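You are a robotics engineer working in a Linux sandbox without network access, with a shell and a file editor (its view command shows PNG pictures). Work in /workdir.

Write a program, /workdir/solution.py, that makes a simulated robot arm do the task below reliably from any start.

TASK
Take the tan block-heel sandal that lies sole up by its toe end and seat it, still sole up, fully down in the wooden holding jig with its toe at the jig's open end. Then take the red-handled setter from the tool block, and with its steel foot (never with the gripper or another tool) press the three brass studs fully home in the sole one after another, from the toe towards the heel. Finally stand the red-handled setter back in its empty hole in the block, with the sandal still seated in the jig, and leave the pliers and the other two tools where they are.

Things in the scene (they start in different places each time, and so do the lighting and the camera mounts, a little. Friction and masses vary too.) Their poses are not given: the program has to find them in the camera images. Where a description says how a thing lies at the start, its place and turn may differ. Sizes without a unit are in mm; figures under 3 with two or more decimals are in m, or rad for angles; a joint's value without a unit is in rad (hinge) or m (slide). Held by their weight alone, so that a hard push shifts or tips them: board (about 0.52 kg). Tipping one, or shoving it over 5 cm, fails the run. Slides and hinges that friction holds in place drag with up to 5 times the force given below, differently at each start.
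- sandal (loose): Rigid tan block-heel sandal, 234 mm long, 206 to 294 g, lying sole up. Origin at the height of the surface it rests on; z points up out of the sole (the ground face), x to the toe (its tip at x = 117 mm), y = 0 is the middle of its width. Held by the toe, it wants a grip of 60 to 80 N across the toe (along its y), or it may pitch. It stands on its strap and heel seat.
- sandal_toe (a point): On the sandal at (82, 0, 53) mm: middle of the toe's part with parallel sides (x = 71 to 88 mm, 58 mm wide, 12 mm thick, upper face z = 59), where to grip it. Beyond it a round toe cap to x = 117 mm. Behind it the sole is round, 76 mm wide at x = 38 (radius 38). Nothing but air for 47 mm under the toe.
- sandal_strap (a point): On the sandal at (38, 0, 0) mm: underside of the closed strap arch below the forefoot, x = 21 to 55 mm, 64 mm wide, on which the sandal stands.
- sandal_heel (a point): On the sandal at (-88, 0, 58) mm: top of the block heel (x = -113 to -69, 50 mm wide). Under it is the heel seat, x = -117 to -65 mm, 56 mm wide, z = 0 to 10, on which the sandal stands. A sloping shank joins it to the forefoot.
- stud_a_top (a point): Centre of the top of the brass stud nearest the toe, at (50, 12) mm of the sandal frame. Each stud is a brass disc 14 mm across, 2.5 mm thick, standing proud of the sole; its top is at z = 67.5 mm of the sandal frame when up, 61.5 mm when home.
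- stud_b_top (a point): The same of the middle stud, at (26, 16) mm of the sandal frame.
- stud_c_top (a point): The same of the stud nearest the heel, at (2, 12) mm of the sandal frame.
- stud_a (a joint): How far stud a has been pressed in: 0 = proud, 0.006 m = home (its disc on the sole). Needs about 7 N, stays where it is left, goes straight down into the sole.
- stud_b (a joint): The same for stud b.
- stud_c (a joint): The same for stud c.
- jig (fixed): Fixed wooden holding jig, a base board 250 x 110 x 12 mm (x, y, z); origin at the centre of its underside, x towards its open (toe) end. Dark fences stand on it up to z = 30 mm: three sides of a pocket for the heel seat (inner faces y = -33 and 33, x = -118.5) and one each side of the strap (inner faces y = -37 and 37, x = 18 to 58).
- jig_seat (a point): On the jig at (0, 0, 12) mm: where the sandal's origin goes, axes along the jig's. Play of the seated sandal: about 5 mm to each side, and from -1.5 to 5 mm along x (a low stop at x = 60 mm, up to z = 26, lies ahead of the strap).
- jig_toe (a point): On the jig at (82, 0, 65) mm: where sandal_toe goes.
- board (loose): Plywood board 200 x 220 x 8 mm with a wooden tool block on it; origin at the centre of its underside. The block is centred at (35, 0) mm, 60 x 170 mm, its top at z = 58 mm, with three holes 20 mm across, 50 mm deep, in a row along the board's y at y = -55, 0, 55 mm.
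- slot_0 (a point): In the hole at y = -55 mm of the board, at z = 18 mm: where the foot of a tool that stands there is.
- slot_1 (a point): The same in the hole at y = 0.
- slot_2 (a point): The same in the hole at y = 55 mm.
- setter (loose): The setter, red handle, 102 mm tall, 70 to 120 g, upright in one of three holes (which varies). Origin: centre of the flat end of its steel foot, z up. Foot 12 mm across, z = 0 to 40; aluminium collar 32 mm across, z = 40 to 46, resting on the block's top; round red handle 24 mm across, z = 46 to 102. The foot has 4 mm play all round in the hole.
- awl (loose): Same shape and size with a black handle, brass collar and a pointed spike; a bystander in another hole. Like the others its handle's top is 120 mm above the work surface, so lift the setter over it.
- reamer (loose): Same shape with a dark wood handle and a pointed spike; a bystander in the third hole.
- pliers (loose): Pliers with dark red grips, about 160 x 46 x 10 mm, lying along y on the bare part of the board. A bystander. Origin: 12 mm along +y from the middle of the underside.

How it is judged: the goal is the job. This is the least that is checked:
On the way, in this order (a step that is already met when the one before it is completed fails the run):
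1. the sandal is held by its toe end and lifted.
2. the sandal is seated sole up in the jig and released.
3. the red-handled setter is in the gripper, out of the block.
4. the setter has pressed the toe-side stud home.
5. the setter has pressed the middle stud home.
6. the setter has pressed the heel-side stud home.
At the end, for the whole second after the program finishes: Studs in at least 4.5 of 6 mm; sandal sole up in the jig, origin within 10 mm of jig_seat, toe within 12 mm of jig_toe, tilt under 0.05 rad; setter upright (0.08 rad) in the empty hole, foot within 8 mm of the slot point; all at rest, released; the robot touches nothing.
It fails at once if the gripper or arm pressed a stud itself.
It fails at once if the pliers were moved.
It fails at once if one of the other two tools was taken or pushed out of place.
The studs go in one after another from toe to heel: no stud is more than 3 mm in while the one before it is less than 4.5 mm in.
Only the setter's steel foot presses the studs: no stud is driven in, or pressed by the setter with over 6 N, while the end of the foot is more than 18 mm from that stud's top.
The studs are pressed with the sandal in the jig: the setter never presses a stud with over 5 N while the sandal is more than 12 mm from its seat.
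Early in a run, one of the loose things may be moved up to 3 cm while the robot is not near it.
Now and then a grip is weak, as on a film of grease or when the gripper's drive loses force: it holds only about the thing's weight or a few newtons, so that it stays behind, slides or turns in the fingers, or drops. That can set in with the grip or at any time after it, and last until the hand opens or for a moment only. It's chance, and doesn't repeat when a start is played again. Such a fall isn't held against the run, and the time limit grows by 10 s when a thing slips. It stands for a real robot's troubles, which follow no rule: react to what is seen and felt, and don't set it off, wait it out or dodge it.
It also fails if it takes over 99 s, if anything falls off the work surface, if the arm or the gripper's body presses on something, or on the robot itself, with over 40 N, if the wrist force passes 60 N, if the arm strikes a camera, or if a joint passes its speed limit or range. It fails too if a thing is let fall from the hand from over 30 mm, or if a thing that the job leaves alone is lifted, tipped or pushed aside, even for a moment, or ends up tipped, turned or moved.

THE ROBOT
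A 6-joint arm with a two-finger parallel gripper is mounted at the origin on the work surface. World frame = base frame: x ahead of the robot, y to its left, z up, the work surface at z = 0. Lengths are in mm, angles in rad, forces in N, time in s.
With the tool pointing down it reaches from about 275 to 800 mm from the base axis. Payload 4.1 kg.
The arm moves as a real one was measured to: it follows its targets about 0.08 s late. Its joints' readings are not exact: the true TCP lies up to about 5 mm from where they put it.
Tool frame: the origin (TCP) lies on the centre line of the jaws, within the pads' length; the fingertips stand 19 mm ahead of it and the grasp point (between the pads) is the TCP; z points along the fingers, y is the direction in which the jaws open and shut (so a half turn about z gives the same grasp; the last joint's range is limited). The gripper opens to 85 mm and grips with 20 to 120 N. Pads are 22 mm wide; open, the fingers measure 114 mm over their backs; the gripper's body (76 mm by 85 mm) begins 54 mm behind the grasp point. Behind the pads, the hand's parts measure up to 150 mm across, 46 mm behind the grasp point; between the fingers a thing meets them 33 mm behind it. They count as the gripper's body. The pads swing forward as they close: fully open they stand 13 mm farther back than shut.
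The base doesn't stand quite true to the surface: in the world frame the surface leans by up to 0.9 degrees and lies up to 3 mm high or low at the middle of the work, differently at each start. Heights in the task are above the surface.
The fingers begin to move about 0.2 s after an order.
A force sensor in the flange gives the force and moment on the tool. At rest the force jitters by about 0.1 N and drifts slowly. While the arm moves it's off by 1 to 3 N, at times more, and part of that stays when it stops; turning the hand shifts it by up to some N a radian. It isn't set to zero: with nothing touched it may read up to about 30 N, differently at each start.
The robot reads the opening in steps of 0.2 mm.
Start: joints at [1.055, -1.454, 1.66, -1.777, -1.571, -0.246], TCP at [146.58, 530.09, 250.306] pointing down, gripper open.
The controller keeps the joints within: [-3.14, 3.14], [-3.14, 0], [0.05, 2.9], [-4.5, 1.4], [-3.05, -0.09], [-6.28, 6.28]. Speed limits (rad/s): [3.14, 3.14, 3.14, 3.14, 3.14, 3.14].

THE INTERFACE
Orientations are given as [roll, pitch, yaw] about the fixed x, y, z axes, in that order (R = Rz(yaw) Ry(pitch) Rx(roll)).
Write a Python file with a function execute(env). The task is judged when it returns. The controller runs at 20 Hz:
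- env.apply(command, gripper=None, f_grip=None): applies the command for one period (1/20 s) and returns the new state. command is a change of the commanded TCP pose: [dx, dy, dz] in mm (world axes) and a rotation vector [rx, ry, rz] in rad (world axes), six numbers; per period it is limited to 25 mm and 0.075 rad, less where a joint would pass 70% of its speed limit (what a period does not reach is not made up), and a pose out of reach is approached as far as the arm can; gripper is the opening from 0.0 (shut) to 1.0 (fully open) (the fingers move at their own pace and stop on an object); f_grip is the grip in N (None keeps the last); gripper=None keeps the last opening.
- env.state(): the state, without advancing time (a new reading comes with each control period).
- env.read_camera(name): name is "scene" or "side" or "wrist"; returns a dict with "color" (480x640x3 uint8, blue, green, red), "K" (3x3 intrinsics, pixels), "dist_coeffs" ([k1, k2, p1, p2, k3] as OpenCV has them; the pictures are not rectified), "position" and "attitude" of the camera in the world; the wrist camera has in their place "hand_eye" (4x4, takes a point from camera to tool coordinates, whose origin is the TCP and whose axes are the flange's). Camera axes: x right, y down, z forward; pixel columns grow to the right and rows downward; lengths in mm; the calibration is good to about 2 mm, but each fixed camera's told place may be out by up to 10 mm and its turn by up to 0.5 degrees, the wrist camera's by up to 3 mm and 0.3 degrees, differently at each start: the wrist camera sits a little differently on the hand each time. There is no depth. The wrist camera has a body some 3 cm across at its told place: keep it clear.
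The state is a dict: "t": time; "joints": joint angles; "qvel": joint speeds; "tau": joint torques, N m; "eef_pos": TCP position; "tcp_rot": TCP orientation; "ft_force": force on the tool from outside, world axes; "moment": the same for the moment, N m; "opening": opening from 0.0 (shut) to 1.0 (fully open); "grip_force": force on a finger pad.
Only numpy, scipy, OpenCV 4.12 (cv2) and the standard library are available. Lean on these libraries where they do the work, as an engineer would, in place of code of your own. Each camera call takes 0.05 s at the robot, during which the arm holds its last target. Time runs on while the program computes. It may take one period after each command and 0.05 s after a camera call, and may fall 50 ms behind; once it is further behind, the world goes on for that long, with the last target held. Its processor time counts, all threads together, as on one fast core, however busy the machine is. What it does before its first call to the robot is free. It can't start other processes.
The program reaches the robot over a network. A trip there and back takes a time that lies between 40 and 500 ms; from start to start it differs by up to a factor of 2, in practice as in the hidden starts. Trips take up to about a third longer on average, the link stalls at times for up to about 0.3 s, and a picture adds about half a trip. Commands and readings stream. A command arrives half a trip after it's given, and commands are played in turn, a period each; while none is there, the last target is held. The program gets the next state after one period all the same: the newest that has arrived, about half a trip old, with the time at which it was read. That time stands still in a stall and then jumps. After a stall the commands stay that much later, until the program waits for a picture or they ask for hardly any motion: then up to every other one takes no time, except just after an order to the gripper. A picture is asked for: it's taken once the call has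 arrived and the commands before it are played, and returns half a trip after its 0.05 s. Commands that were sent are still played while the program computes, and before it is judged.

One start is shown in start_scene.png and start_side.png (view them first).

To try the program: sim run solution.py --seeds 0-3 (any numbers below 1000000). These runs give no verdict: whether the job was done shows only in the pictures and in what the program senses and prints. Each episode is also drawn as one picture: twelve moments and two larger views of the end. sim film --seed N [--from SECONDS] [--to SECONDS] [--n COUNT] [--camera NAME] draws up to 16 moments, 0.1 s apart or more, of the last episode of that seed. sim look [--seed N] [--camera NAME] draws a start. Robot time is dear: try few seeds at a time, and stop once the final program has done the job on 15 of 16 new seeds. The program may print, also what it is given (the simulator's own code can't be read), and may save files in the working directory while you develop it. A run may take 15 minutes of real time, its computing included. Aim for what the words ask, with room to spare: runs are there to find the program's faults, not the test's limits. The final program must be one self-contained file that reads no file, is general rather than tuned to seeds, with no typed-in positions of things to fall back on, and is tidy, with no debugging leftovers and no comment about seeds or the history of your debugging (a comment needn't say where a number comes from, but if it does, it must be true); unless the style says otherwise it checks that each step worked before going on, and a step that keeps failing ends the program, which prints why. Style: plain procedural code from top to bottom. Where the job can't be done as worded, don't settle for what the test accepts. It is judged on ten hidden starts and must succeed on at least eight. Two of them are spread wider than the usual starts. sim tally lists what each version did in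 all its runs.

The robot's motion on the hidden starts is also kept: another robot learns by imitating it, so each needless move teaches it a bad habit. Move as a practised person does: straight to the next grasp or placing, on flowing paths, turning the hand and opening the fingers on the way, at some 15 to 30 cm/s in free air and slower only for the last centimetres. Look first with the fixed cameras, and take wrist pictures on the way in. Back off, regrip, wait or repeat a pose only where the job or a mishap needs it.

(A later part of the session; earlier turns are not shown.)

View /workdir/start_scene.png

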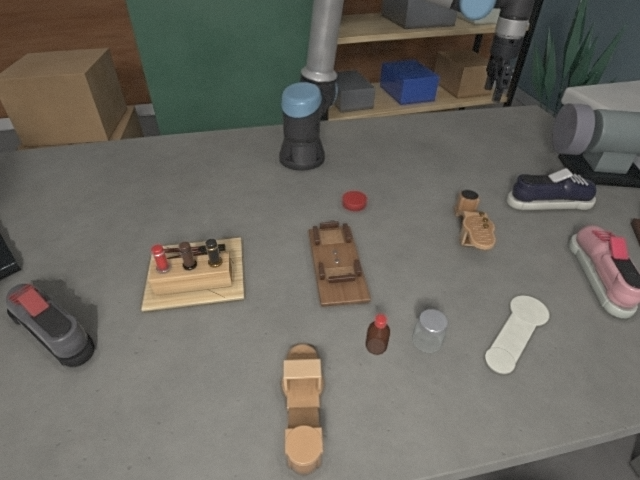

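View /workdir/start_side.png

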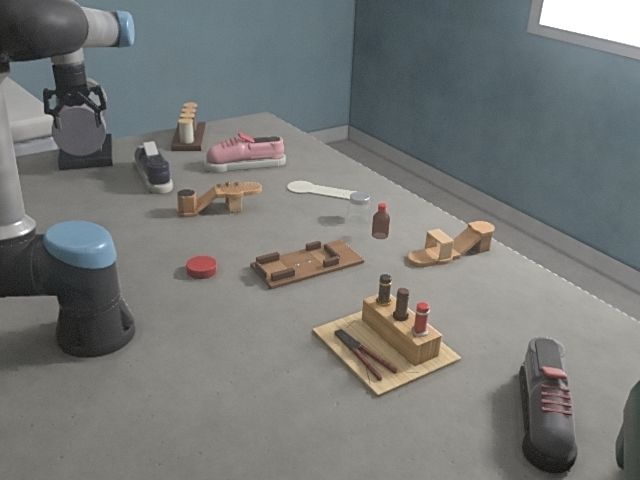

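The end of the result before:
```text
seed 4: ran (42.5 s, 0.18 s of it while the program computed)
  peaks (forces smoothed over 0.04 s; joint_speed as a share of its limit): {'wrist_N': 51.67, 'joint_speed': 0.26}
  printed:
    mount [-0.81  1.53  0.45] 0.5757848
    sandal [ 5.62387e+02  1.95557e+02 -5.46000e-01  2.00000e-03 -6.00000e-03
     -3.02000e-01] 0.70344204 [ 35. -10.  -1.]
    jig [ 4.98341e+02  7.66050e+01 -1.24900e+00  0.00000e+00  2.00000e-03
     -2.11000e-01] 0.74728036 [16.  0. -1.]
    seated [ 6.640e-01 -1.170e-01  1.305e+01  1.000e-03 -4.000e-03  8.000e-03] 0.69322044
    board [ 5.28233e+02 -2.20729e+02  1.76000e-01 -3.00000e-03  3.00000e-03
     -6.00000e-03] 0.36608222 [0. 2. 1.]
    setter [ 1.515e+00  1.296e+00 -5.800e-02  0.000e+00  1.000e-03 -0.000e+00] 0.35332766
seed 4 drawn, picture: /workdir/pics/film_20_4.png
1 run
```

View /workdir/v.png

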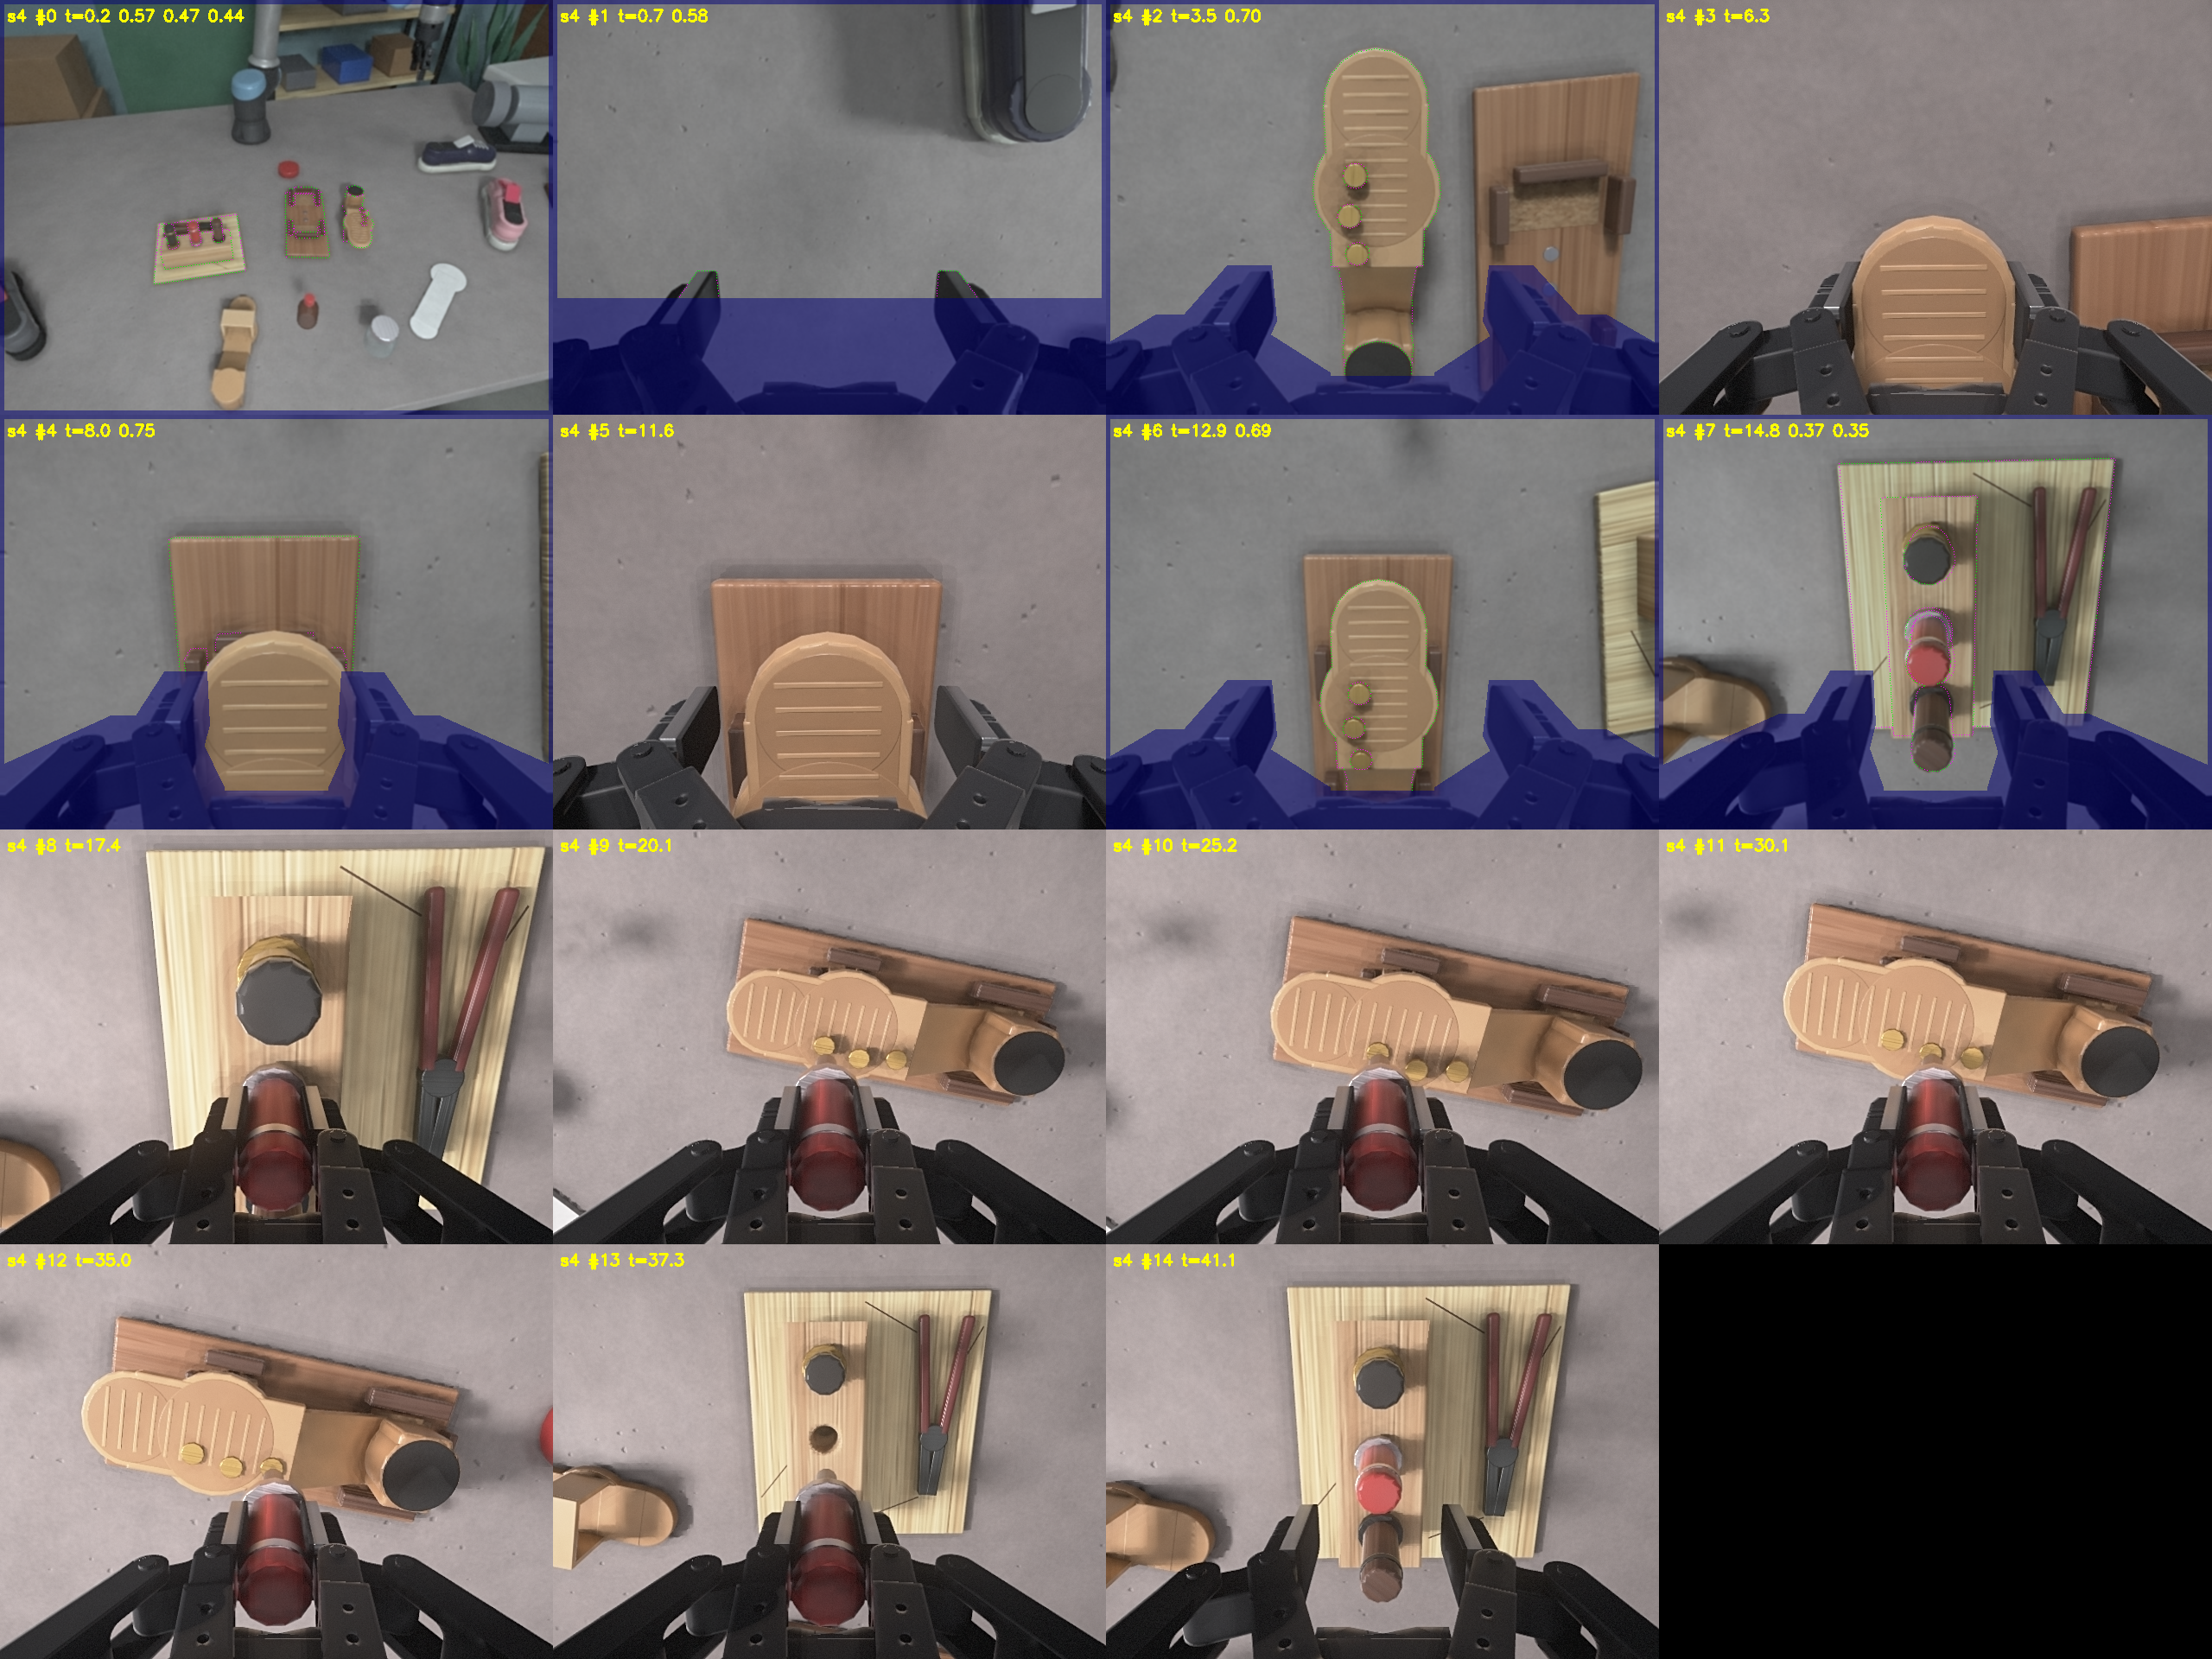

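```bash
cd /workdir; python3 show.py t 4 4.4 11.6 | cut -c1-130; echo; python3 show.py t 4 15.9 18.6 2;echo; python3 show.py t 4 20.5 25.2
```

```text
4.42 cz 63.37 [614.14 178.88 114.29] [-8.68  6.03 -2.43] [ 0.21  0.26 -0.11] o 85.1 g 0 
4.47 cz 59.36 [620.20 177.04 107.35] [-9.01  6.25 -3.82] [ 0.18  0.20 -0.09] o 85.1 g 0 
4.53 cz 56.13 [626.71 175.05  99.26] [-8.26  6.61 -4.01] [ 0.19  0.18 -0.11] o 85.1 g 0 
4.58 cz 53.70 [630.68 173.86  93.73] [-8.26  7.34 -3.56] [ 0.18  0.17 -0.10] o 85.1 g 0 
4.63 cz 52.09 [635.05 172.54  86.41] [-7.54  6.13 -3.34] [ 0.17  0.16 -0.10] o 85.1 g 0 
4.67 cz 51.23 [637.28 171.90  81.50] [-7.68  6.60 -3.53] [ 0.18  0.16 -0.10] o 85.1 g 0 
4.72 cz 50.92 [639.02 171.39  75.94] [-8.09  5.97 -3.06] [ 0.17  0.19 -0.10] o 85.1 g 0 
4.78 cz 50.88 [639.90 171.13  70.71] [-8.14  5.82 -2.87] [ 0.18  0.19 -0.10] o 85.1 g 0 
4.82 cz 50.88 [640.15 171.05  66.58] [-8.39  6.02 -2.32] [ 0.19  0.22 -0.10] o 85.1 g 0 0.0
4.88 cz 50.88 [640.32 171.03  60.95] [-8.72  6.55 -3.12] [ 0.19  0.23 -0.10] o 85.1 g 0 
4.92 cz 50.88 [640.31 171.04  57.96] [-8.89  6.87 -2.95] [ 0.22  0.23 -0.11] o 85.1 g 0 
4.97 cz 50.88 [640.31 171.05  55.12] [-9.25  6.23 -3.71] [ 0.20  0.24 -0.10] o 85.1 g 0 
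5.03 cz 50.88 [640.27 171.05  53.01] [-8.90  6.97 -3.82] [ 0.21  0.23 -0.11] o 85.1 g 0 
5.08 cz 50.88 [640.28 171.05  51.74] [-9.17  6.82 -3.57] [ 0.21  0.24 -0.11] o 85.1 g 0 
5.13 cz 50.88 [640.30 171.06  51.02] [-9.16  6.68 -3.46] [ 0.21  0.24 -0.11] o 85.1 g 0 
5.17 cz 50.88 [640.32 171.08  50.87] [-9.05  6.78 -3.38] [ 0.21  0.24 -0.10] o 85.1 g 0 
5.22 cz 50.88 [640.36 171.07  50.83] [-8.80  6.62 -3.24] [ 0.21  0.24 -0.09] o 85.1 g 0 
5.28 cz 50.88 [640.37 171.10  50.87] [-9.08  6.46 -3.12] [ 0.20  0.23 -0.10] o 85.1 g 0 
5.33 cz 50.88 [640.38 171.09  50.87] [-8.67  6.38 -3.10] [ 0.20  0.23 -0.10] o 78.5 g 0 
5.37 cz 50.88 [640.38 171.08  50.87] [-8.91  6.63 -3.28] [ 0.20  0.24 -0.10] o 73.9 g 0 
5.42 cz 50.88 [640.38 171.09  50.87] [-9.08  6.64 -3.19] [ 0.20  0.24 -0.10] o 66.0 g 0 
5.47 cz 50.88 [640.37 171.08  50.87] [-9.48  5.88 -1.04] [-0.29  0.44 -0.08] o 58.8 g 2 
5.53 cz 50.88 [640.61 171.02  51.23] [-10.25   5.58   1.31] [ 0.10  0.60 -0.10] o 56.1 g 78 
5.58 cz 50.88 [640.58 171.03  51.27] [-10.00   5.83   1.66] [ 0.06  0.56 -0.09] o 56.1 g 78 
5.62 cz 50.88 [640.59 171.03  51.27] [-10.07   5.68   1.33] [ 0.05  0.55 -0.09] o 56.1 g 78 
5.67 cz 50.88 [640.58 171.03  51.27] [-10.12   5.50   1.35] [ 0.06  0.55 -0.09] o 56.1 g 78 
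5.72 cz 50.88 [640.58 171.05  51.29] [-10.06   5.64   1.31] [ 0.06  0.54 -0.09] o 56.1 g 78 
5.77 cz 50.88 [640.56 171.05  51.26] [-10.10   5.71   1.25] [ 0.05  0.54 -0.09] o 56.1 g 78 
5.83 cz 50.88 [640.58 171.04  51.28] [-9.99  5.61  1.36] [ 0.05  0.54 -0.09] o 56.1 g 78 
5.88 cz 50.88 [640.57 171.03  51.27] [-10.18   5.63   1.15] [ 0.06  0.54 -0.09] o 56.1 g 78 
5.92 cz 50.88 [640.57 171.04  51.29] [-10.04   5.54   1.13] [ 0.05  0.54 -0.09] o 56.1 g 78 
5.98 cz 50.88 [640.58 171.04  51.28] [-10.09   5.73   1.37] [ 0.06  0.55 -0.09] o 56.1 g 78 
6.37 cz 50.97 [640.57 171.03  51.29] [-10.36   5.65   1.36] [ 0.05  0.54 -0.09] o 56.1 g 78 
6.40 cz 51.49 [640.58 171.02  51.27] [-10.11   5.48   1.44] [ 0.05  0.54 -0.09] o 56.1 g 78 
6.47 cz 52.78 [640.57 171.04  51.28] [-10.17   5.64   1.23] [ 0.05  0.55 -0.09] o 56.1 g 78 
6.52 cz 55.08 [640.57 171.05  51.29] [-10.17   5.67   1.23] [ 0.05  0.54 -0.09] o 56.1 g 78 
6.58 cz 58.44 [640.56 171.04  51.30] [-9.87  5.79  0.61] [ 0.07  0.49 -0.10] o 56.1 g 78 
6.61 cz 62.84 [640.53 171.05  51.35] [-9.34  5.77 -0.97] [ 0.12  0.31 -0.09] o 56.1 g 79 
6.67 cz 68.24 [640.38 171.04  51.76] [-8.29  5.99 -4.52] [ 0.22  0.12 -0.14] o 56.1 g 79 
6.71 cz 74.23 [640.27 171.06  52.40] [-8.91  6.07 -5.37] [ 0.23  0.19 -0.12] o 56.1 g 80 
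6.77 cz 80.19 [640.17 171.05  54.61] [-8.74  6.34 -6.64] [ 0.11 -0.02 -0.10] o 56.1 g 80 
6.81 cz 85.52 [640.16 171.04  57.09] [-9.59  6.94 -7.07] [ 0.13  0.01 -0.11] o 56.1 g 80 
6.87 cz 89.97 [640.16 171.03  61.83] [-8.70  6.08 -6.97] [ 0.11 -0.01 -0.09] o 56.1 g 80 
6.92 cz 93.52 [640.18 171.01  66.96] [-8.80  6.85 -5.40] [ 0.13  0.01 -0.10] o 56.1 g 80 
6.97 cz 96.17 [640.14 170.81  72.36] [-7.67  6.14 -6.22] [ 0.16 -0.05 -0.09] o 56.1 g 80 
7.03 cz 97.98 [639.47 169.86  78.72] [-8.80  7.32 -5.27] [ 0.22 -0.02 -0.12] o 56.1 g 80 
7.07 cz 99.21 [638.42 168.32  83.21] [-8.68  6.51 -4.89] [ 0.27 -0.07 -0.12] o 56.1 g 80 
7.11 cz 100.17 [636.63 165.78  87.19] [-8.24  7.57 -5.81] [ 0.30 -0.10 -0.12] o 56.1 g 80 
7.17 cz 101.09 [632.63 159.85  92.29] [-8.10  7.09 -4.74] [ 0.30 -0.10 -0.12] o 56.1 g 80 
7.22 cz 102.01 [629.20 154.91  94.61] [-7.94  6.86 -5.24] [ 0.32 -0.11 -0.13] o 56.1 g 80 
7.28 cz 102.91 [622.92 145.89  97.07] [-8.13  7.29 -4.56] [ 0.26 -0.07 -0.12] o 56.1 g 80 
7.33 cz 103.75 [616.61 136.75  98.56] [-7.27  7.42 -4.37] [ 0.22 -0.03 -0.13] o 56.1 g 80 
7.37 cz 104.48 [610.93 128.56  99.51] [-8.47  6.26 -5.47] [ 0.17 -0.01 -0.11] o 56.1 g 80 
7.40 cz 105.07 [606.24 121.81 100.16] [-9.31  6.13 -5.51] [ 0.15  0.01 -0.10] o 56.1 g 80 
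7.47 cz 105.51 [596.80 108.18 101.41] [-8.67  6.70 -5.24] [ 0.13  0.01 -0.10] o 56.1 g 80 
7.51 cz 105.79 [590.94  99.74 102.18] [-9.23  5.83 -4.90] [ 0.11  0.04 -0.11] o 56.1 g 80 
7.58 cz 105.94 [582.04  86.92 103.34] [-9.76  5.67 -4.89] [ 0.06  0.07 -0.09] o 56.1 g 80 
7.62 cz 106.00 [576.13  78.43 104.09] [-9.29  5.58 -5.04] [ 0.00  0.08 -0.09] o 56.1 g 80 
7.66 cz 106.01 [572.74  73.55 104.55] [-9.20  6.26 -5.13] [-0.01  0.11 -0.08] o 56.1 g 80 
8.06 cz 105.93 [561.90  58.16 105.89] [-8.80  6.81 -5.51] [ 0.16 -0.00 -0.12] o 56.1 g 80 
8.11 cz 105.53 [561.89  58.16 105.87] [-8.98  6.81 -5.37] [ 0.16  0.00 -0.11] o 56.1 g 80 
8.14 cz 104.55 [561.91  58.17 105.89] [-8.72  6.77 -5.35] [ 0.17 -0.00 -0.11] o 56.1 g 80 
8.20 cz 102.79 [561.89  58.18 105.88] [-8.81  6.82 -5.57] [ 0.16 -0.00 -0.12] o 56.1 g 80 
8.24 cz 100.30 [561.90  58.18 105.85] [-8.77  6.87 -5.52] [ 0.17 -0.00 -0.12] o 56.1 g 80 
8.31 cz 97.15 [562.09  58.22 105.73] [-8.92  6.79 -5.12] [ 0.16  0.02 -0.11] o 56.1 g 80 
8.35 cz 93.47 [562.36  58.25 105.47] [-9.48  6.88 -5.18] [ 0.16  0.06 -0.11] o 56.1 g 80 
8.40 cz 89.49 [563.18  58.27 104.83] [-9.87  6.63 -5.12] [ 0.15  0.08 -0.10] o 56.1 g 80 
8.44 cz 85.49 [564.39  58.31 103.71] [-10.48   6.65  -5.11] [ 0.16  0.10 -0.11] o 56.1 g 80 
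8.50 cz 81.67 [566.89  58.42 101.43] [-10.72   6.08  -5.01] [ 0.14  0.07 -0.11] o 56.1 g 80 
8.55 cz 78.08 [569.56  58.53  98.71] [-9.91  5.70 -5.31] [ 0.13  0.03 -0.10] o 56.1 g 80 
8.60 cz 74.79 [572.39  58.65  95.36] [-9.82  5.55 -5.54] [ 0.13  0.01 -0.11] o 56.1 g 80 
8.65 cz 71.91 [575.05  58.77  91.55] [-9.00  5.59 -5.32] [ 0.14 -0.02 -0.10] o 56.1 g 80 
8.70 cz 69.57 [577.29  58.87  87.58] [-8.97  6.02 -5.24] [ 0.13 -0.04 -0.10] o 56.1 g 80 
8.76 cz 67.79 [579.05  58.95  83.00] [-8.77  6.23 -5.87] [ 0.13 -0.06 -0.10] o 56.1 g 80 
8.79 cz 66.58 [579.63  58.97  80.53] [-9.11  6.25 -5.27] [ 0.14 -0.04 -0.11] o 56.1 g 80 
8.85 cz 65.92 [580.11  59.01  76.45] [-9.65  6.21 -5.62] [ 0.12 -0.01 -0.11] o 56.1 g 80 
8.90 cz 65.65 [580.20  59.03  73.40] [-8.74  6.55 -4.94] [ 0.13  0.00 -0.10] o 56.1 g 80 
8.96 cz 65.61 [580.21  59.02  70.37] [-8.56  6.13 -5.37] [ 0.13 -0.00 -0.11] o 56.1 g 80 
9.00 cz 65.61 [580.20  59.04  68.67] [-8.98  6.07 -6.07] [ 0.14  0.00 -0.11] o 56.1 g 80 
9.06 cz 65.61 [580.18  59.06  66.94] [-9.46  5.84 -5.25] [ 0.13  0.01 -0.10] o 56.1 g 80 
9.10 cz 65.61 [580.19  59.03  66.17] [-9.05  5.81 -4.82] [ 0.13  0.01 -0.11] o 56.1 g 80 
9.16 cz 65.61 [580.22  59.02  65.62] [-9.33  6.35 -4.78] [ 0.14  0.01 -0.11] o 56.1 g 80 
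9.21 cz 65.61 [580.23  59.03  65.47] [-9.41  6.39 -4.33] [ 0.15  0.03 -0.11] o 56.1 g 80 
9.24 cz 65.36 [580.25  59.02  65.44] [-9.16  6.35 -4.58] [ 0.15  0.02 -0.11] o 56.1 g 80 
9.28 cz 65.11 [580.27  59.03  65.45] [-9.31  6.26 -4.92] [ 0.14  0.03 -0.10] o 56.1 g 80 
9.34 cz 64.86 [580.27  59.02  65.46] [-9.41  6.05 -4.48] [ 0.14  0.03 -0.11] o 56.1 g 80 
9.41 cz 64.61 [580.28  59.03  65.47] [-9.48  6.30 -4.51] [ 0.15  0.03 -0.10] o 56.1 g 80 
9.45 cz 64.36 [580.28  59.02  65.46] [-9.33  6.04 -4.42] [ 0.14  0.04 -0.11] o 56.1 g 80 
9.50 cz 64.11 [580.29  59.03  65.33] [-9.41  6.00 -4.50] [ 0.14  0.04 -0.11] o 56.1 g 80 
9.56 cz 63.86 [580.29  59.04  65.08] [-9.23  5.84 -4.30] [ 0.13  0.01 -0.11] o 56.1 g 80 
9.61 cz 63.61 [580.29  59.03  64.84] [-8.96  5.52 -4.46] [ 0.13  0.01 -0.10] o 56.1 g 80 
9.65 cz 63.36 [580.31  59.02  64.65] [-8.56  5.63 -4.04] [ 0.13 -0.01 -0.11] o 56.1 g 80 
9.71 cz 63.11 [580.32  59.01  64.37] [-8.57  5.53 -4.05] [ 0.13 -0.00 -0.10] o 56.1 g 80 
9.76 cz 62.86 [580.34  59.02  64.14] [-8.59  5.53 -4.34] [ 0.13 -0.00 -0.11] o 56.1 g 80 
9.80 cz 62.61 [580.35  58.99  63.95] [-8.28  5.31 -4.01] [ 0.13 -0.01 -0.10] o 56.1 g 80 
9.85 cz 62.36 [580.40  59.00  63.77] [-9.13  5.01 -1.14] [ 0.13  0.19 -0.09] o 56.1 g 80 
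9.90 cz 62.11 [580.50  58.97  63.66] [-9.58  4.89  0.52] [ 0.11  0.22 -0.08] o 56.1 g 80 
9.95 cz 61.86 [580.58  58.95  63.53] [-9.11  4.71  1.88] [ 0.09  0.22 -0.08] o 56.1 g 80 
10.00 cz 61.86 [580.70  58.92  63.46] [-9.06  4.68  3.47] [ 0.06  0.20 -0.07] o 56.1 g 80 
10.05 cz 61.86 [580.79  58.89  63.32] [-9.44  4.98  4.81] [ 0.06  0.21 -0.08] o 56.1 g 81 
10.09 cz 61.86 [580.87  58.88  63.23] [-8.83  4.69  6.17] [ 0.03  0.20 -0.08] o 56.1 g 81 
10.16 cz 61.86 [581.01  58.83  63.07] [-8.73  4.68  8.35] [ 0.00  0.20 -0.08] o 56.1 g 81 
10.19 cz 61.86 [581.09  58.81  63.02] [-8.66  4.87  9.23] [ 0.00  0.18 -0.08] o 56.1 g 81 
10.24 cz 61.86 [581.15  58.80  62.99] [-8.63  5.04  9.37] [ 0.01  0.20 -0.07] o 56.1 g 81 
10.31 cz 61.86 [581.16  58.79  62.96] [-8.65  4.75  9.48] [-0.01  0.23 -0.07] o 56.1 g 81 
10.34 cz 61.86 [581.16  58.82  62.98] [-8.76  4.63  9.40] [ 0.00  0.23 -0.08] o 56.1 g 81 
10.40 cz 61.86 [581.16  58.78  62.98] [-8.74  5.05  9.53] [-0.00  0.24 -0.08] o 56.1 g 81 1.0
10.45 cz 61.86 [581.16  58.81  62.98] [-8.96  4.68  9.35] [-0.01  0.25 -0.07] o 56.1 g 81 
10.49 cz 61.86 [581.16  58.80  62.98] [-8.72  4.50  9.45] [-0.00  0.24 -0.08] o 56.1 g 81 
10.56 cz 61.86 [581.15  58.80  62.97] [-8.59  4.66  9.32] [ 0.00  0.24 -0.07] o 56.1 g 81 
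10.59 cz 61.86 [581.17  58.78  62.99] [-8.95  4.68  9.49] [-0.00  0.24 -0.08] o 56.1 g 81 
10.65 cz 61.86 [581.16  58.80  62.98] [-8.94  4.73  9.36] [-0.01  0.25 -0.08] o 56.1 g 81 
10.68 cz 61.86 [581.14  58.80  62.96] [-8.90  4.75  9.51] [ 0.00  0.24 -0.07] o 56.1 g 81 
10.75 cz 61.86 [581.16  58.80  62.98] [-8.86  4.93  9.33] [-0.00  0.25 -0.07] o 56.1 g 81 
10.79 cz 61.86 [580.72  58.92  62.49] [-9.50  5.64 -3.58] [ 0.19  0.28 -0.11] o 60.9 g 0 
10.85 cz 61.86 [580.38  59.01  62.01] [-9.39  6.18 -2.96] [ 0.19  0.24 -0.10] o 68.9 g 0 
10.90 cz 61.86 [580.35  59.01  61.91] [-9.53  6.28 -2.67] [ 0.20  0.24 -0.11] o 75.8 g 0 
10.96 cz 61.86 [580.34  59.02  61.88] [-9.29  6.27 -2.61] [ 0.20  0.24 -0.11] o 83.2 g 0 
11.01 cz 61.86 [580.35  59.02  61.88] [-9.40  6.36 -2.65] [ 0.20  0.24 -0.11] o 84.9 g 0 
11.06 cz 61.86 [580.35  59.03  61.86] [-9.21  6.34 -2.67] [ 0.20  0.24 -0.11] o 85.1 g 0 
11.10 cz 61.86 [580.35  59.02  61.86] [-9.30  6.27 -2.75] [ 0.19  0.23 -0.11] o 85.1 g 0 
11.16 cz 61.86 [580.36  59.02  61.87] [-9.29  6.25 -2.64] [ 0.19  0.24 -0.11] o 85.1 g 0 
11.18 cz 61.86 [580.35  59.02  61.86] [-9.07  6.19 -2.68] [ 0.20  0.23 -0.11] o 85.1 g 0 
11.26 cz 61.86 [580.34  59.02  61.86] [-9.28  6.25 -2.49] [ 0.20  0.24 -0.11] o 85.1 g 0 

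15.90 cz 95.02 [ 564.99 -219.31  101.82] [-2.99  5.43 -3.21] [ 0.15  0.05 -0.01] o 50.9 g 0 
16.01 cz 95.02 [ 564.99 -219.30   96.80] [-2.97  5.31 -3.73] [ 0.14  0.05 -0.01] o 50.9 g 0 
16.10 cz 95.02 [ 564.99 -219.31   95.22] [-3.34  5.58 -3.26] [ 0.14  0.06 -0.01] o 50.9 g 0 
16.21 cz 95.02 [ 565.04 -219.35   94.99] [-3.83  5.73 -3.16] [ 0.14  0.06 -0.01] o 50.9 g 0 
16.29 cz 95.02 [ 565.06 -219.35   95.02] [-3.88  5.46 -3.21] [ 0.13  0.07 -0.00] o 50.9 g 0 
16.40 cz 95.02 [ 565.06 -219.34   95.01] [-3.56  5.60 -3.00] [ 0.13  0.07 -0.01] o 37.9 g 0 
16.50 cz 95.02 [ 565.07 -219.34   95.04] [-3.95  7.53  8.53] [ 0.48  0.28 -0.00] o 23.0 g 30 
16.61 cz 95.02 [ 565.19 -219.45   95.30] [-3.29  6.15 -0.82] [ 0.17  0.05 -0.00] o 21.9 g 98 
16.70 cz 95.02 [ 565.20 -219.45   95.29] [-3.26  6.10 -0.76] [ 0.17  0.05 -0.01] o 21.9 g 98 
16.80 cz 95.02 [ 565.21 -219.44   95.29] [-3.30  6.07 -0.89] [ 0.17  0.05 -0.00] o 21.9 g 98 
16.90 cz 95.02 [ 565.20 -219.45   95.29] [-3.30  5.92 -0.87] [ 0.16  0.04 -0.01] o 21.9 g 98 
16.99 cz 95.02 [ 565.20 -219.43   95.30] [-3.33  6.19 -0.86] [ 0.17  0.05 -0.01] o 21.9 g 98 
17.10 cz 95.02 [ 565.20 -219.43   95.29] [-3.37  6.08 -1.00] [ 0.17  0.05 -0.01] o 21.9 g 98 
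17.54 cz 95.64 [ 565.20 -219.44   95.28] [-3.34  6.06 -0.83] [ 0.17  0.05 -0.01] o 21.9 g 98 
17.63 cz 99.23 [ 565.20 -219.43   95.28] [-3.15  6.03 -0.84] [ 0.16  0.04 -0.02] o 21.9 g 98 
17.73 cz 106.99 [ 565.17 -219.41   95.35] [-2.68  5.86 -3.50] [ 0.11 -0.03 -0.01] o 21.9 g 98 
17.83 cz 118.48 [ 564.94 -219.29   96.52] [-3.33  5.69 -4.28] [ 0.15  0.06 -0.01] o 21.9 g 98 
17.94 cz 132.27 [ 564.91 -219.27  101.95] [-3.12  6.02 -5.27] [ 0.13  0.05 -0.02] o 21.9 g 98 
18.03 cz 149.16 [ 564.92 -219.27  110.32] [-3.10  5.26 -3.95] [ 0.12  0.05 -0.01] o 21.9 g 98 
18.13 cz 169.82 [ 564.98 -219.31  122.55] [-3.13  5.81 -4.16] [ 0.14  0.05 -0.01] o 21.9 g 98 
18.23 cz 190.87 [ 564.99 -219.31  137.25] [-1.89  5.42 -5.45] [ 0.14  0.03 -0.02] o 21.9 g 98 
18.32 cz 205.22 [ 565.00 -219.30  152.04] [-3.44  4.94 -5.90] [ 0.13  0.03 -0.02] o 21.9 g 98 
18.43 cz 210.79 [ 565.05 -218.66  176.42] [-3.86  5.58 -3.87] [ 0.06  0.05 -0.01] o 21.9 g 98 
18.52 cz 209.87 [ 564.95 -214.58  194.21] [-2.63  4.12 -3.39] [-0.03  0.03 -0.02] o 21.9 g 98 

20.52 cz 162.36 [550.56  78.21 181.35] [-3.00  5.42 -3.41] [ 0.14  0.06 -0.01] o 21.9 g 98 
20.57 cz 161.56 [550.59  78.20 177.68] [-3.02  5.09 -3.46] [ 0.14  0.05 -0.00] o 21.9 g 98 
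20.61 cz 161.41 [550.55  78.21 174.81] [-3.37  5.83 -3.55] [ 0.15  0.06 -0.01] o 21.9 g 98 
20.66 cz 161.41 [550.47  78.22 170.41] [-3.36  6.44 -4.01] [ 0.15  0.05 -0.01] o 21.9 g 98 
20.70 cz 161.41 [550.41  78.22 167.18] [-3.13  5.59 -4.72] [ 0.16  0.05 -0.01] o 21.9 g 98 
20.77 cz 161.41 [550.34  78.21 163.50] [-3.41  5.80 -4.92] [ 0.16  0.06 -0.01] o 21.9 g 98 
20.82 cz 161.41 [550.35  78.22 161.92] [-3.05  5.37 -3.64] [ 0.15  0.07 -0.01] o 21.9 g 98 
20.88 cz 161.41 [550.36  78.22 161.40] [-3.03  5.66 -3.66] [ 0.15  0.06 -0.01] o 21.9 g 98 
20.91 cz 161.41 [550.39  78.21 161.30] [-3.24  5.66 -3.55] [ 0.16  0.06 -0.01] o 21.9 g 98 
20.97 cz 161.16 [550.43  78.21 161.30] [-3.25  5.64 -3.50] [ 0.15  0.06 -0.01] o 21.9 g 98 
21.02 cz 160.91 [550.44  78.21 161.30] [-3.29  5.79 -3.71] [ 0.15  0.06 -0.00] o 21.9 g 98 
21.07 cz 160.66 [550.45  78.21 161.31] [-3.47  5.85 -3.59] [ 0.16  0.07 -0.00] o 21.9 g 98 
21.12 cz 160.41 [550.45  78.21 161.32] [-3.50  5.88 -3.53] [ 0.15  0.07 -0.01] o 21.9 g 98 
21.18 cz 160.16 [550.47  78.21 161.33] [-3.50  6.09 -3.28] [ 0.16  0.07 -0.01] o 21.9 g 98 
21.22 cz 159.91 [550.46  78.21 161.17] [-3.35  5.68 -3.42] [ 0.15  0.07 -0.01] o 21.9 g 98 
21.27 cz 159.66 [550.47  78.21 160.97] [-3.64  6.01 -3.38] [ 0.15  0.07 -0.01] o 21.9 g 98 
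21.32 cz 159.41 [550.46  78.21 160.69] [-3.29  5.53 -3.60] [ 0.14  0.08 -0.01] o 21.9 g 98 
21.37 cz 159.16 [550.45  78.22 160.45] [-3.43  6.14 -3.77] [ 0.16  0.07 -0.01] o 21.9 g 98 
21.42 cz 158.91 [550.44  78.21 160.21] [-3.23  6.00 -3.86] [ 0.16  0.06 -0.01] o 21.9 g 98 
21.47 cz 158.66 [550.44  78.22 159.97] [-3.03  5.97 -3.61] [ 0.16  0.06 -0.01] o 21.9 g 98 
21.50 cz 158.41 [550.45  78.20 159.81] [-3.32  6.18 -3.80] [ 0.16  0.06 -0.02] o 21.9 g 98 
21.57 cz 158.16 [550.46  78.22 159.48] [-3.54  6.27 -3.51] [ 0.17  0.07 -0.01] o 21.9 g 98 
21.62 cz 157.91 [550.46  78.21 159.18] [-3.18  6.35 -3.51] [ 0.17  0.07 -0.01] o 21.9 g 98 
21.67 cz 157.66 [550.45  78.21 158.96] [-3.30  6.42 -3.34] [ 0.17  0.07 -0.01] o 21.9 g 98 
21.72 cz 157.41 [550.46  78.19 158.72] [-3.22  6.35 -3.35] [ 0.17  0.06 -0.01] o 21.9 g 98 
21.77 cz 157.16 [550.45  78.22 158.47] [-3.10  6.24 -3.28] [ 0.17  0.06 -0.01] o 21.9 g 98 
21.82 cz 156.91 [550.46  78.21 158.22] [-3.18  6.16 -3.26] [ 0.17  0.06 -0.01] o 21.9 g 98 
21.86 cz 156.66 [550.46  78.21 158.00] [-3.31  6.52 -3.64] [ 0.17  0.06 -0.02] o 21.9 g 98 
21.92 cz 156.41 [550.45  78.22 157.73] [-3.27  5.95 -3.24] [ 0.16  0.06 -0.01] o 21.9 g 98 
21.97 cz 156.16 [550.45  78.20 157.47] [-3.09  5.90 -3.17] [ 0.16  0.06 -0.02] o 21.9 g 98 
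22.02 cz 155.91 [550.44  78.21 157.17] [-2.88  6.66 -3.36] [ 0.17  0.05 -0.02] o 21.9 g 98 
22.07 cz 155.66 [550.45  78.21 156.96] [-2.66  6.23 -3.54] [ 0.17  0.05 -0.02] o 21.9 g 98 
22.12 cz 155.41 [550.44  78.22 156.71] [-2.84  6.21 -3.76] [ 0.16  0.04 -0.01] o 21.9 g 98 
22.17 cz 155.16 [550.45  78.20 156.47] [-2.75  6.23 -3.68] [ 0.15  0.05 -0.02] o 21.9 g 98 
22.23 cz 154.91 [550.45  78.21 156.17] [-2.58  6.30 -3.66] [ 0.16  0.05 -0.01] o 21.9 g 98 
22.27 cz 154.66 [550.46  78.21 155.97] [-2.48  6.29 -3.88] [ 0.18  0.05 -0.02] o 21.9 g 98 
22.32 cz 154.41 [550.49  78.20 155.80] [-3.48  6.46  0.16] [ 0.20  0.26 -0.03] o 21.9 g 98 
22.37 cz 154.16 [550.59  78.20 155.74] [-3.18  6.73  2.30] [ 0.21  0.40 -0.02] o 21.9 g 98 
22.42 cz 153.91 [550.67  78.20 155.67] [-4.27  6.64  4.82] [ 0.22  0.55 -0.02] o 21.9 g 98 
22.48 cz 153.66 [550.78  78.19 155.61] [-4.98  6.61  7.50] [ 0.23  0.72 -0.03] o 21.9 g 98 
22.52 cz 153.41 [550.85  78.19 155.56] [-4.81  6.47  8.19] [ 0.23  0.74 -0.02] o 21.9 g 99 
22.57 cz 153.16 [550.87  78.19 155.34] [-5.01  6.28  8.27] [ 0.22  0.76 -0.02] o 21.9 g 99 
22.62 cz 152.91 [550.87  78.19 155.15] [-5.12  6.38  8.20] [ 0.22  0.75 -0.02] o 21.9 g 99 
22.68 cz 152.66 [550.87  78.20 154.87] [-4.91  6.18  7.95] [ 0.21  0.76 -0.02] o 21.9 g 99 
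22.72 cz 152.41 [550.87  78.19 154.66] [-5.13  5.99  8.31] [ 0.21  0.76 -0.02] o 21.9 g 99 
22.77 cz 152.16 [550.86  78.19 154.37] [-5.16  6.49  8.29] [ 0.21  0.77 -0.02] o 21.9 g 99 
22.82 cz 151.91 [550.87  78.19 154.11] [-5.21  6.24  7.91] [ 0.21  0.77 -0.02] o 21.9 g 99 
22.87 cz 151.66 [550.86  78.18 153.91] [-5.08  5.96  8.02] [ 0.19  0.77 -0.02] o 21.9 g 99 
22.92 cz 151.41 [550.86  78.19 153.66] [-4.66  6.00  7.90] [ 0.20  0.75 -0.03] o 21.9 g 99 
22.97 cz 151.16 [550.87  78.19 153.41] [-4.72  5.86  7.95] [ 0.19  0.78 -0.02] o 21.9 g 99 
23.02 cz 150.91 [550.86  78.19 153.16] [-5.04  6.25  8.24] [ 0.20  0.78 -0.02] o 21.9 g 99 
23.07 cz 150.66 [550.85  78.18 152.91] [-4.85  5.97  8.22] [ 0.20  0.79 -0.02] o 21.9 g 99 
23.12 cz 150.41 [550.85  78.18 152.65] [-5.31  5.86  8.36] [ 0.19  0.80 -0.01] o 21.9 g 99 
23.18 cz 150.16 [550.86  78.19 152.36] [-5.21  5.82  8.32] [ 0.19  0.80 -0.01] o 21.9 g 99 
23.21 cz 149.91 [550.86  78.17 152.18] [-5.39  6.09  8.72] [ 0.19  0.80 -0.01] o 21.9 g 99 
23.27 cz 149.66 [550.86  78.18 151.90] [-5.40  5.76  8.89] [ 0.18  0.82 -0.02] o 21.9 g 99 
23.32 cz 149.41 [550.85  78.19 151.65] [-5.43  5.80  8.72] [ 0.18  0.82 -0.01] o 21.9 g 99 
23.37 cz 149.16 [550.86  78.17 151.40] [-5.80  5.42  8.27] [ 0.17  0.83 -0.01] o 21.9 g 99 
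23.42 cz 148.91 [550.86  78.19 151.15] [-5.80  5.84  8.31] [ 0.18  0.82 -0.01] o 21.9 g 99 
23.46 cz 148.66 [550.85  78.19 150.92] [-5.62  5.64  8.53] [ 0.18  0.83 -0.02] o 21.9 g 99 
23.52 cz 148.41 [550.85  78.19 150.63] [-5.20  5.72  8.39] [ 0.17  0.83 -0.02] o 21.9 g 99 
23.57 cz 148.16 [550.85  78.18 150.39] [-5.22  5.62  8.29] [ 0.17  0.83 -0.02] o 21.9 g 99 
23.62 cz 147.91 [550.84  78.19 150.14] [-5.31  5.78  7.66] [ 0.17  0.83 -0.01] o 21.9 g 99 
23.67 cz 147.66 [550.85  78.17 149.88] [-5.88  5.59  7.78] [ 0.16  0.84 -0.01] o 21.9 g 99 
23.71 cz 147.41 [550.85  78.18 149.69] [-5.88  5.48  8.04] [ 0.17  0.85 -0.00] o 21.9 g 99 
23.77 cz 147.16 [550.91  78.18 149.50] [-6.02  5.69 11.97] [ 0.18  1.01 -0.01] o 21.9 g 99 
23.82 cz 146.91 [551.04  78.17 149.43] [-6.27  5.72 14.76] [ 0.19  1.09 -0.02] o 21.9 g 99 
23.87 cz 146.66 [551.12  78.16 149.37] [-6.38  5.85 16.39] [ 0.19  1.15 -0.02] o 21.9 g 99 
23.93 cz 146.41 [551.24  78.15 149.28] [-6.87  5.99 18.96] [ 0.21  1.22 -0.01] o 21.9 g 100 
23.96 cz 146.16 [551.31  78.15 149.25] [-6.97  5.83 20.42] [ 0.21  1.25 -0.02] o 21.9 g 100 
24.01 cz 145.91 [551.41  78.14 149.18] [-7.18  6.40 22.62] [ 0.22  1.27 -0.01] o 21.9 g 100 
24.07 cz 145.66 [551.56  78.11 149.11] [-7.14  6.00 25.53] [ 0.22  1.32 -0.01] o 21.9 g 100 
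24.12 cz 145.41 [551.64  78.11 149.05] [-7.15  5.84 27.15] [ 0.21  1.34 -0.02] o 21.9 g 101 
24.18 cz 145.16 [551.77  78.11 148.97] [-7.29  6.00 29.82] [ 0.21  1.37 -0.01] o 21.9 g 101 
24.22 cz 144.91 [551.86  78.09 148.91] [-7.31  5.95 31.40] [ 0.21  1.37 -0.01] o 21.9 g 101 
24.27 cz 144.66 [551.97  78.08 148.87] [-7.16  5.96 33.28] [ 0.21  1.37 -0.02] o 21.9 g 101 
24.31 cz 144.41 [552.06  78.08 148.80] [-7.11  6.30 35.16] [ 0.21  1.38 -0.02] o 21.9 g 101 
24.36 cz 144.56 [552.17  78.06 148.74] [-7.16  6.37 36.73] [ 0.22  1.39 -0.02] o 21.9 g 102 
24.41 cz 145.36 [552.30  78.05 148.68] [-7.12  6.42 39.25] [ 0.22  1.38 -0.02] o 21.9 g 102 
24.47 cz 147.27 [552.41  78.06 148.60] [-6.90  6.29 41.23] [ 0.21  1.37 -0.02] o 21.9 g 102 
24.52 cz 150.36 [552.53  78.04 148.53] [-7.08  6.58 42.96] [ 0.21  1.35 -0.02] o 21.9 g 102 
24.57 cz 154.41 [552.64  78.02 148.49] [-7.10  6.34 44.25] [ 0.21  1.29 -0.02] o 21.9 g 102 
24.60 cz 158.46 [552.66  78.03 148.50] [-6.77  6.43 43.35] [ 0.20  1.27 -0.01] o 21.9 g 102 
24.68 cz 161.55 [552.29  78.05 148.82] [-6.27  6.79 30.04] [ 0.22  1.21 -0.02] o 21.9 g 101 
24.72 cz 163.46 [551.72  78.11 149.24] [-6.27  6.32 15.72] [ 0.21  1.17 -0.01] o 21.9 g 100 
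24.76 cz 164.26 [550.98  78.19 149.98] [-2.18  6.05 -5.03] [ 0.16  0.07 -0.01] o 21.9 g 98 
24.82 cz 164.41 [550.39  78.23 152.61] [-3.04  5.32 -4.77] [ 0.15  0.07 -0.01] o 21.9 g 98
```

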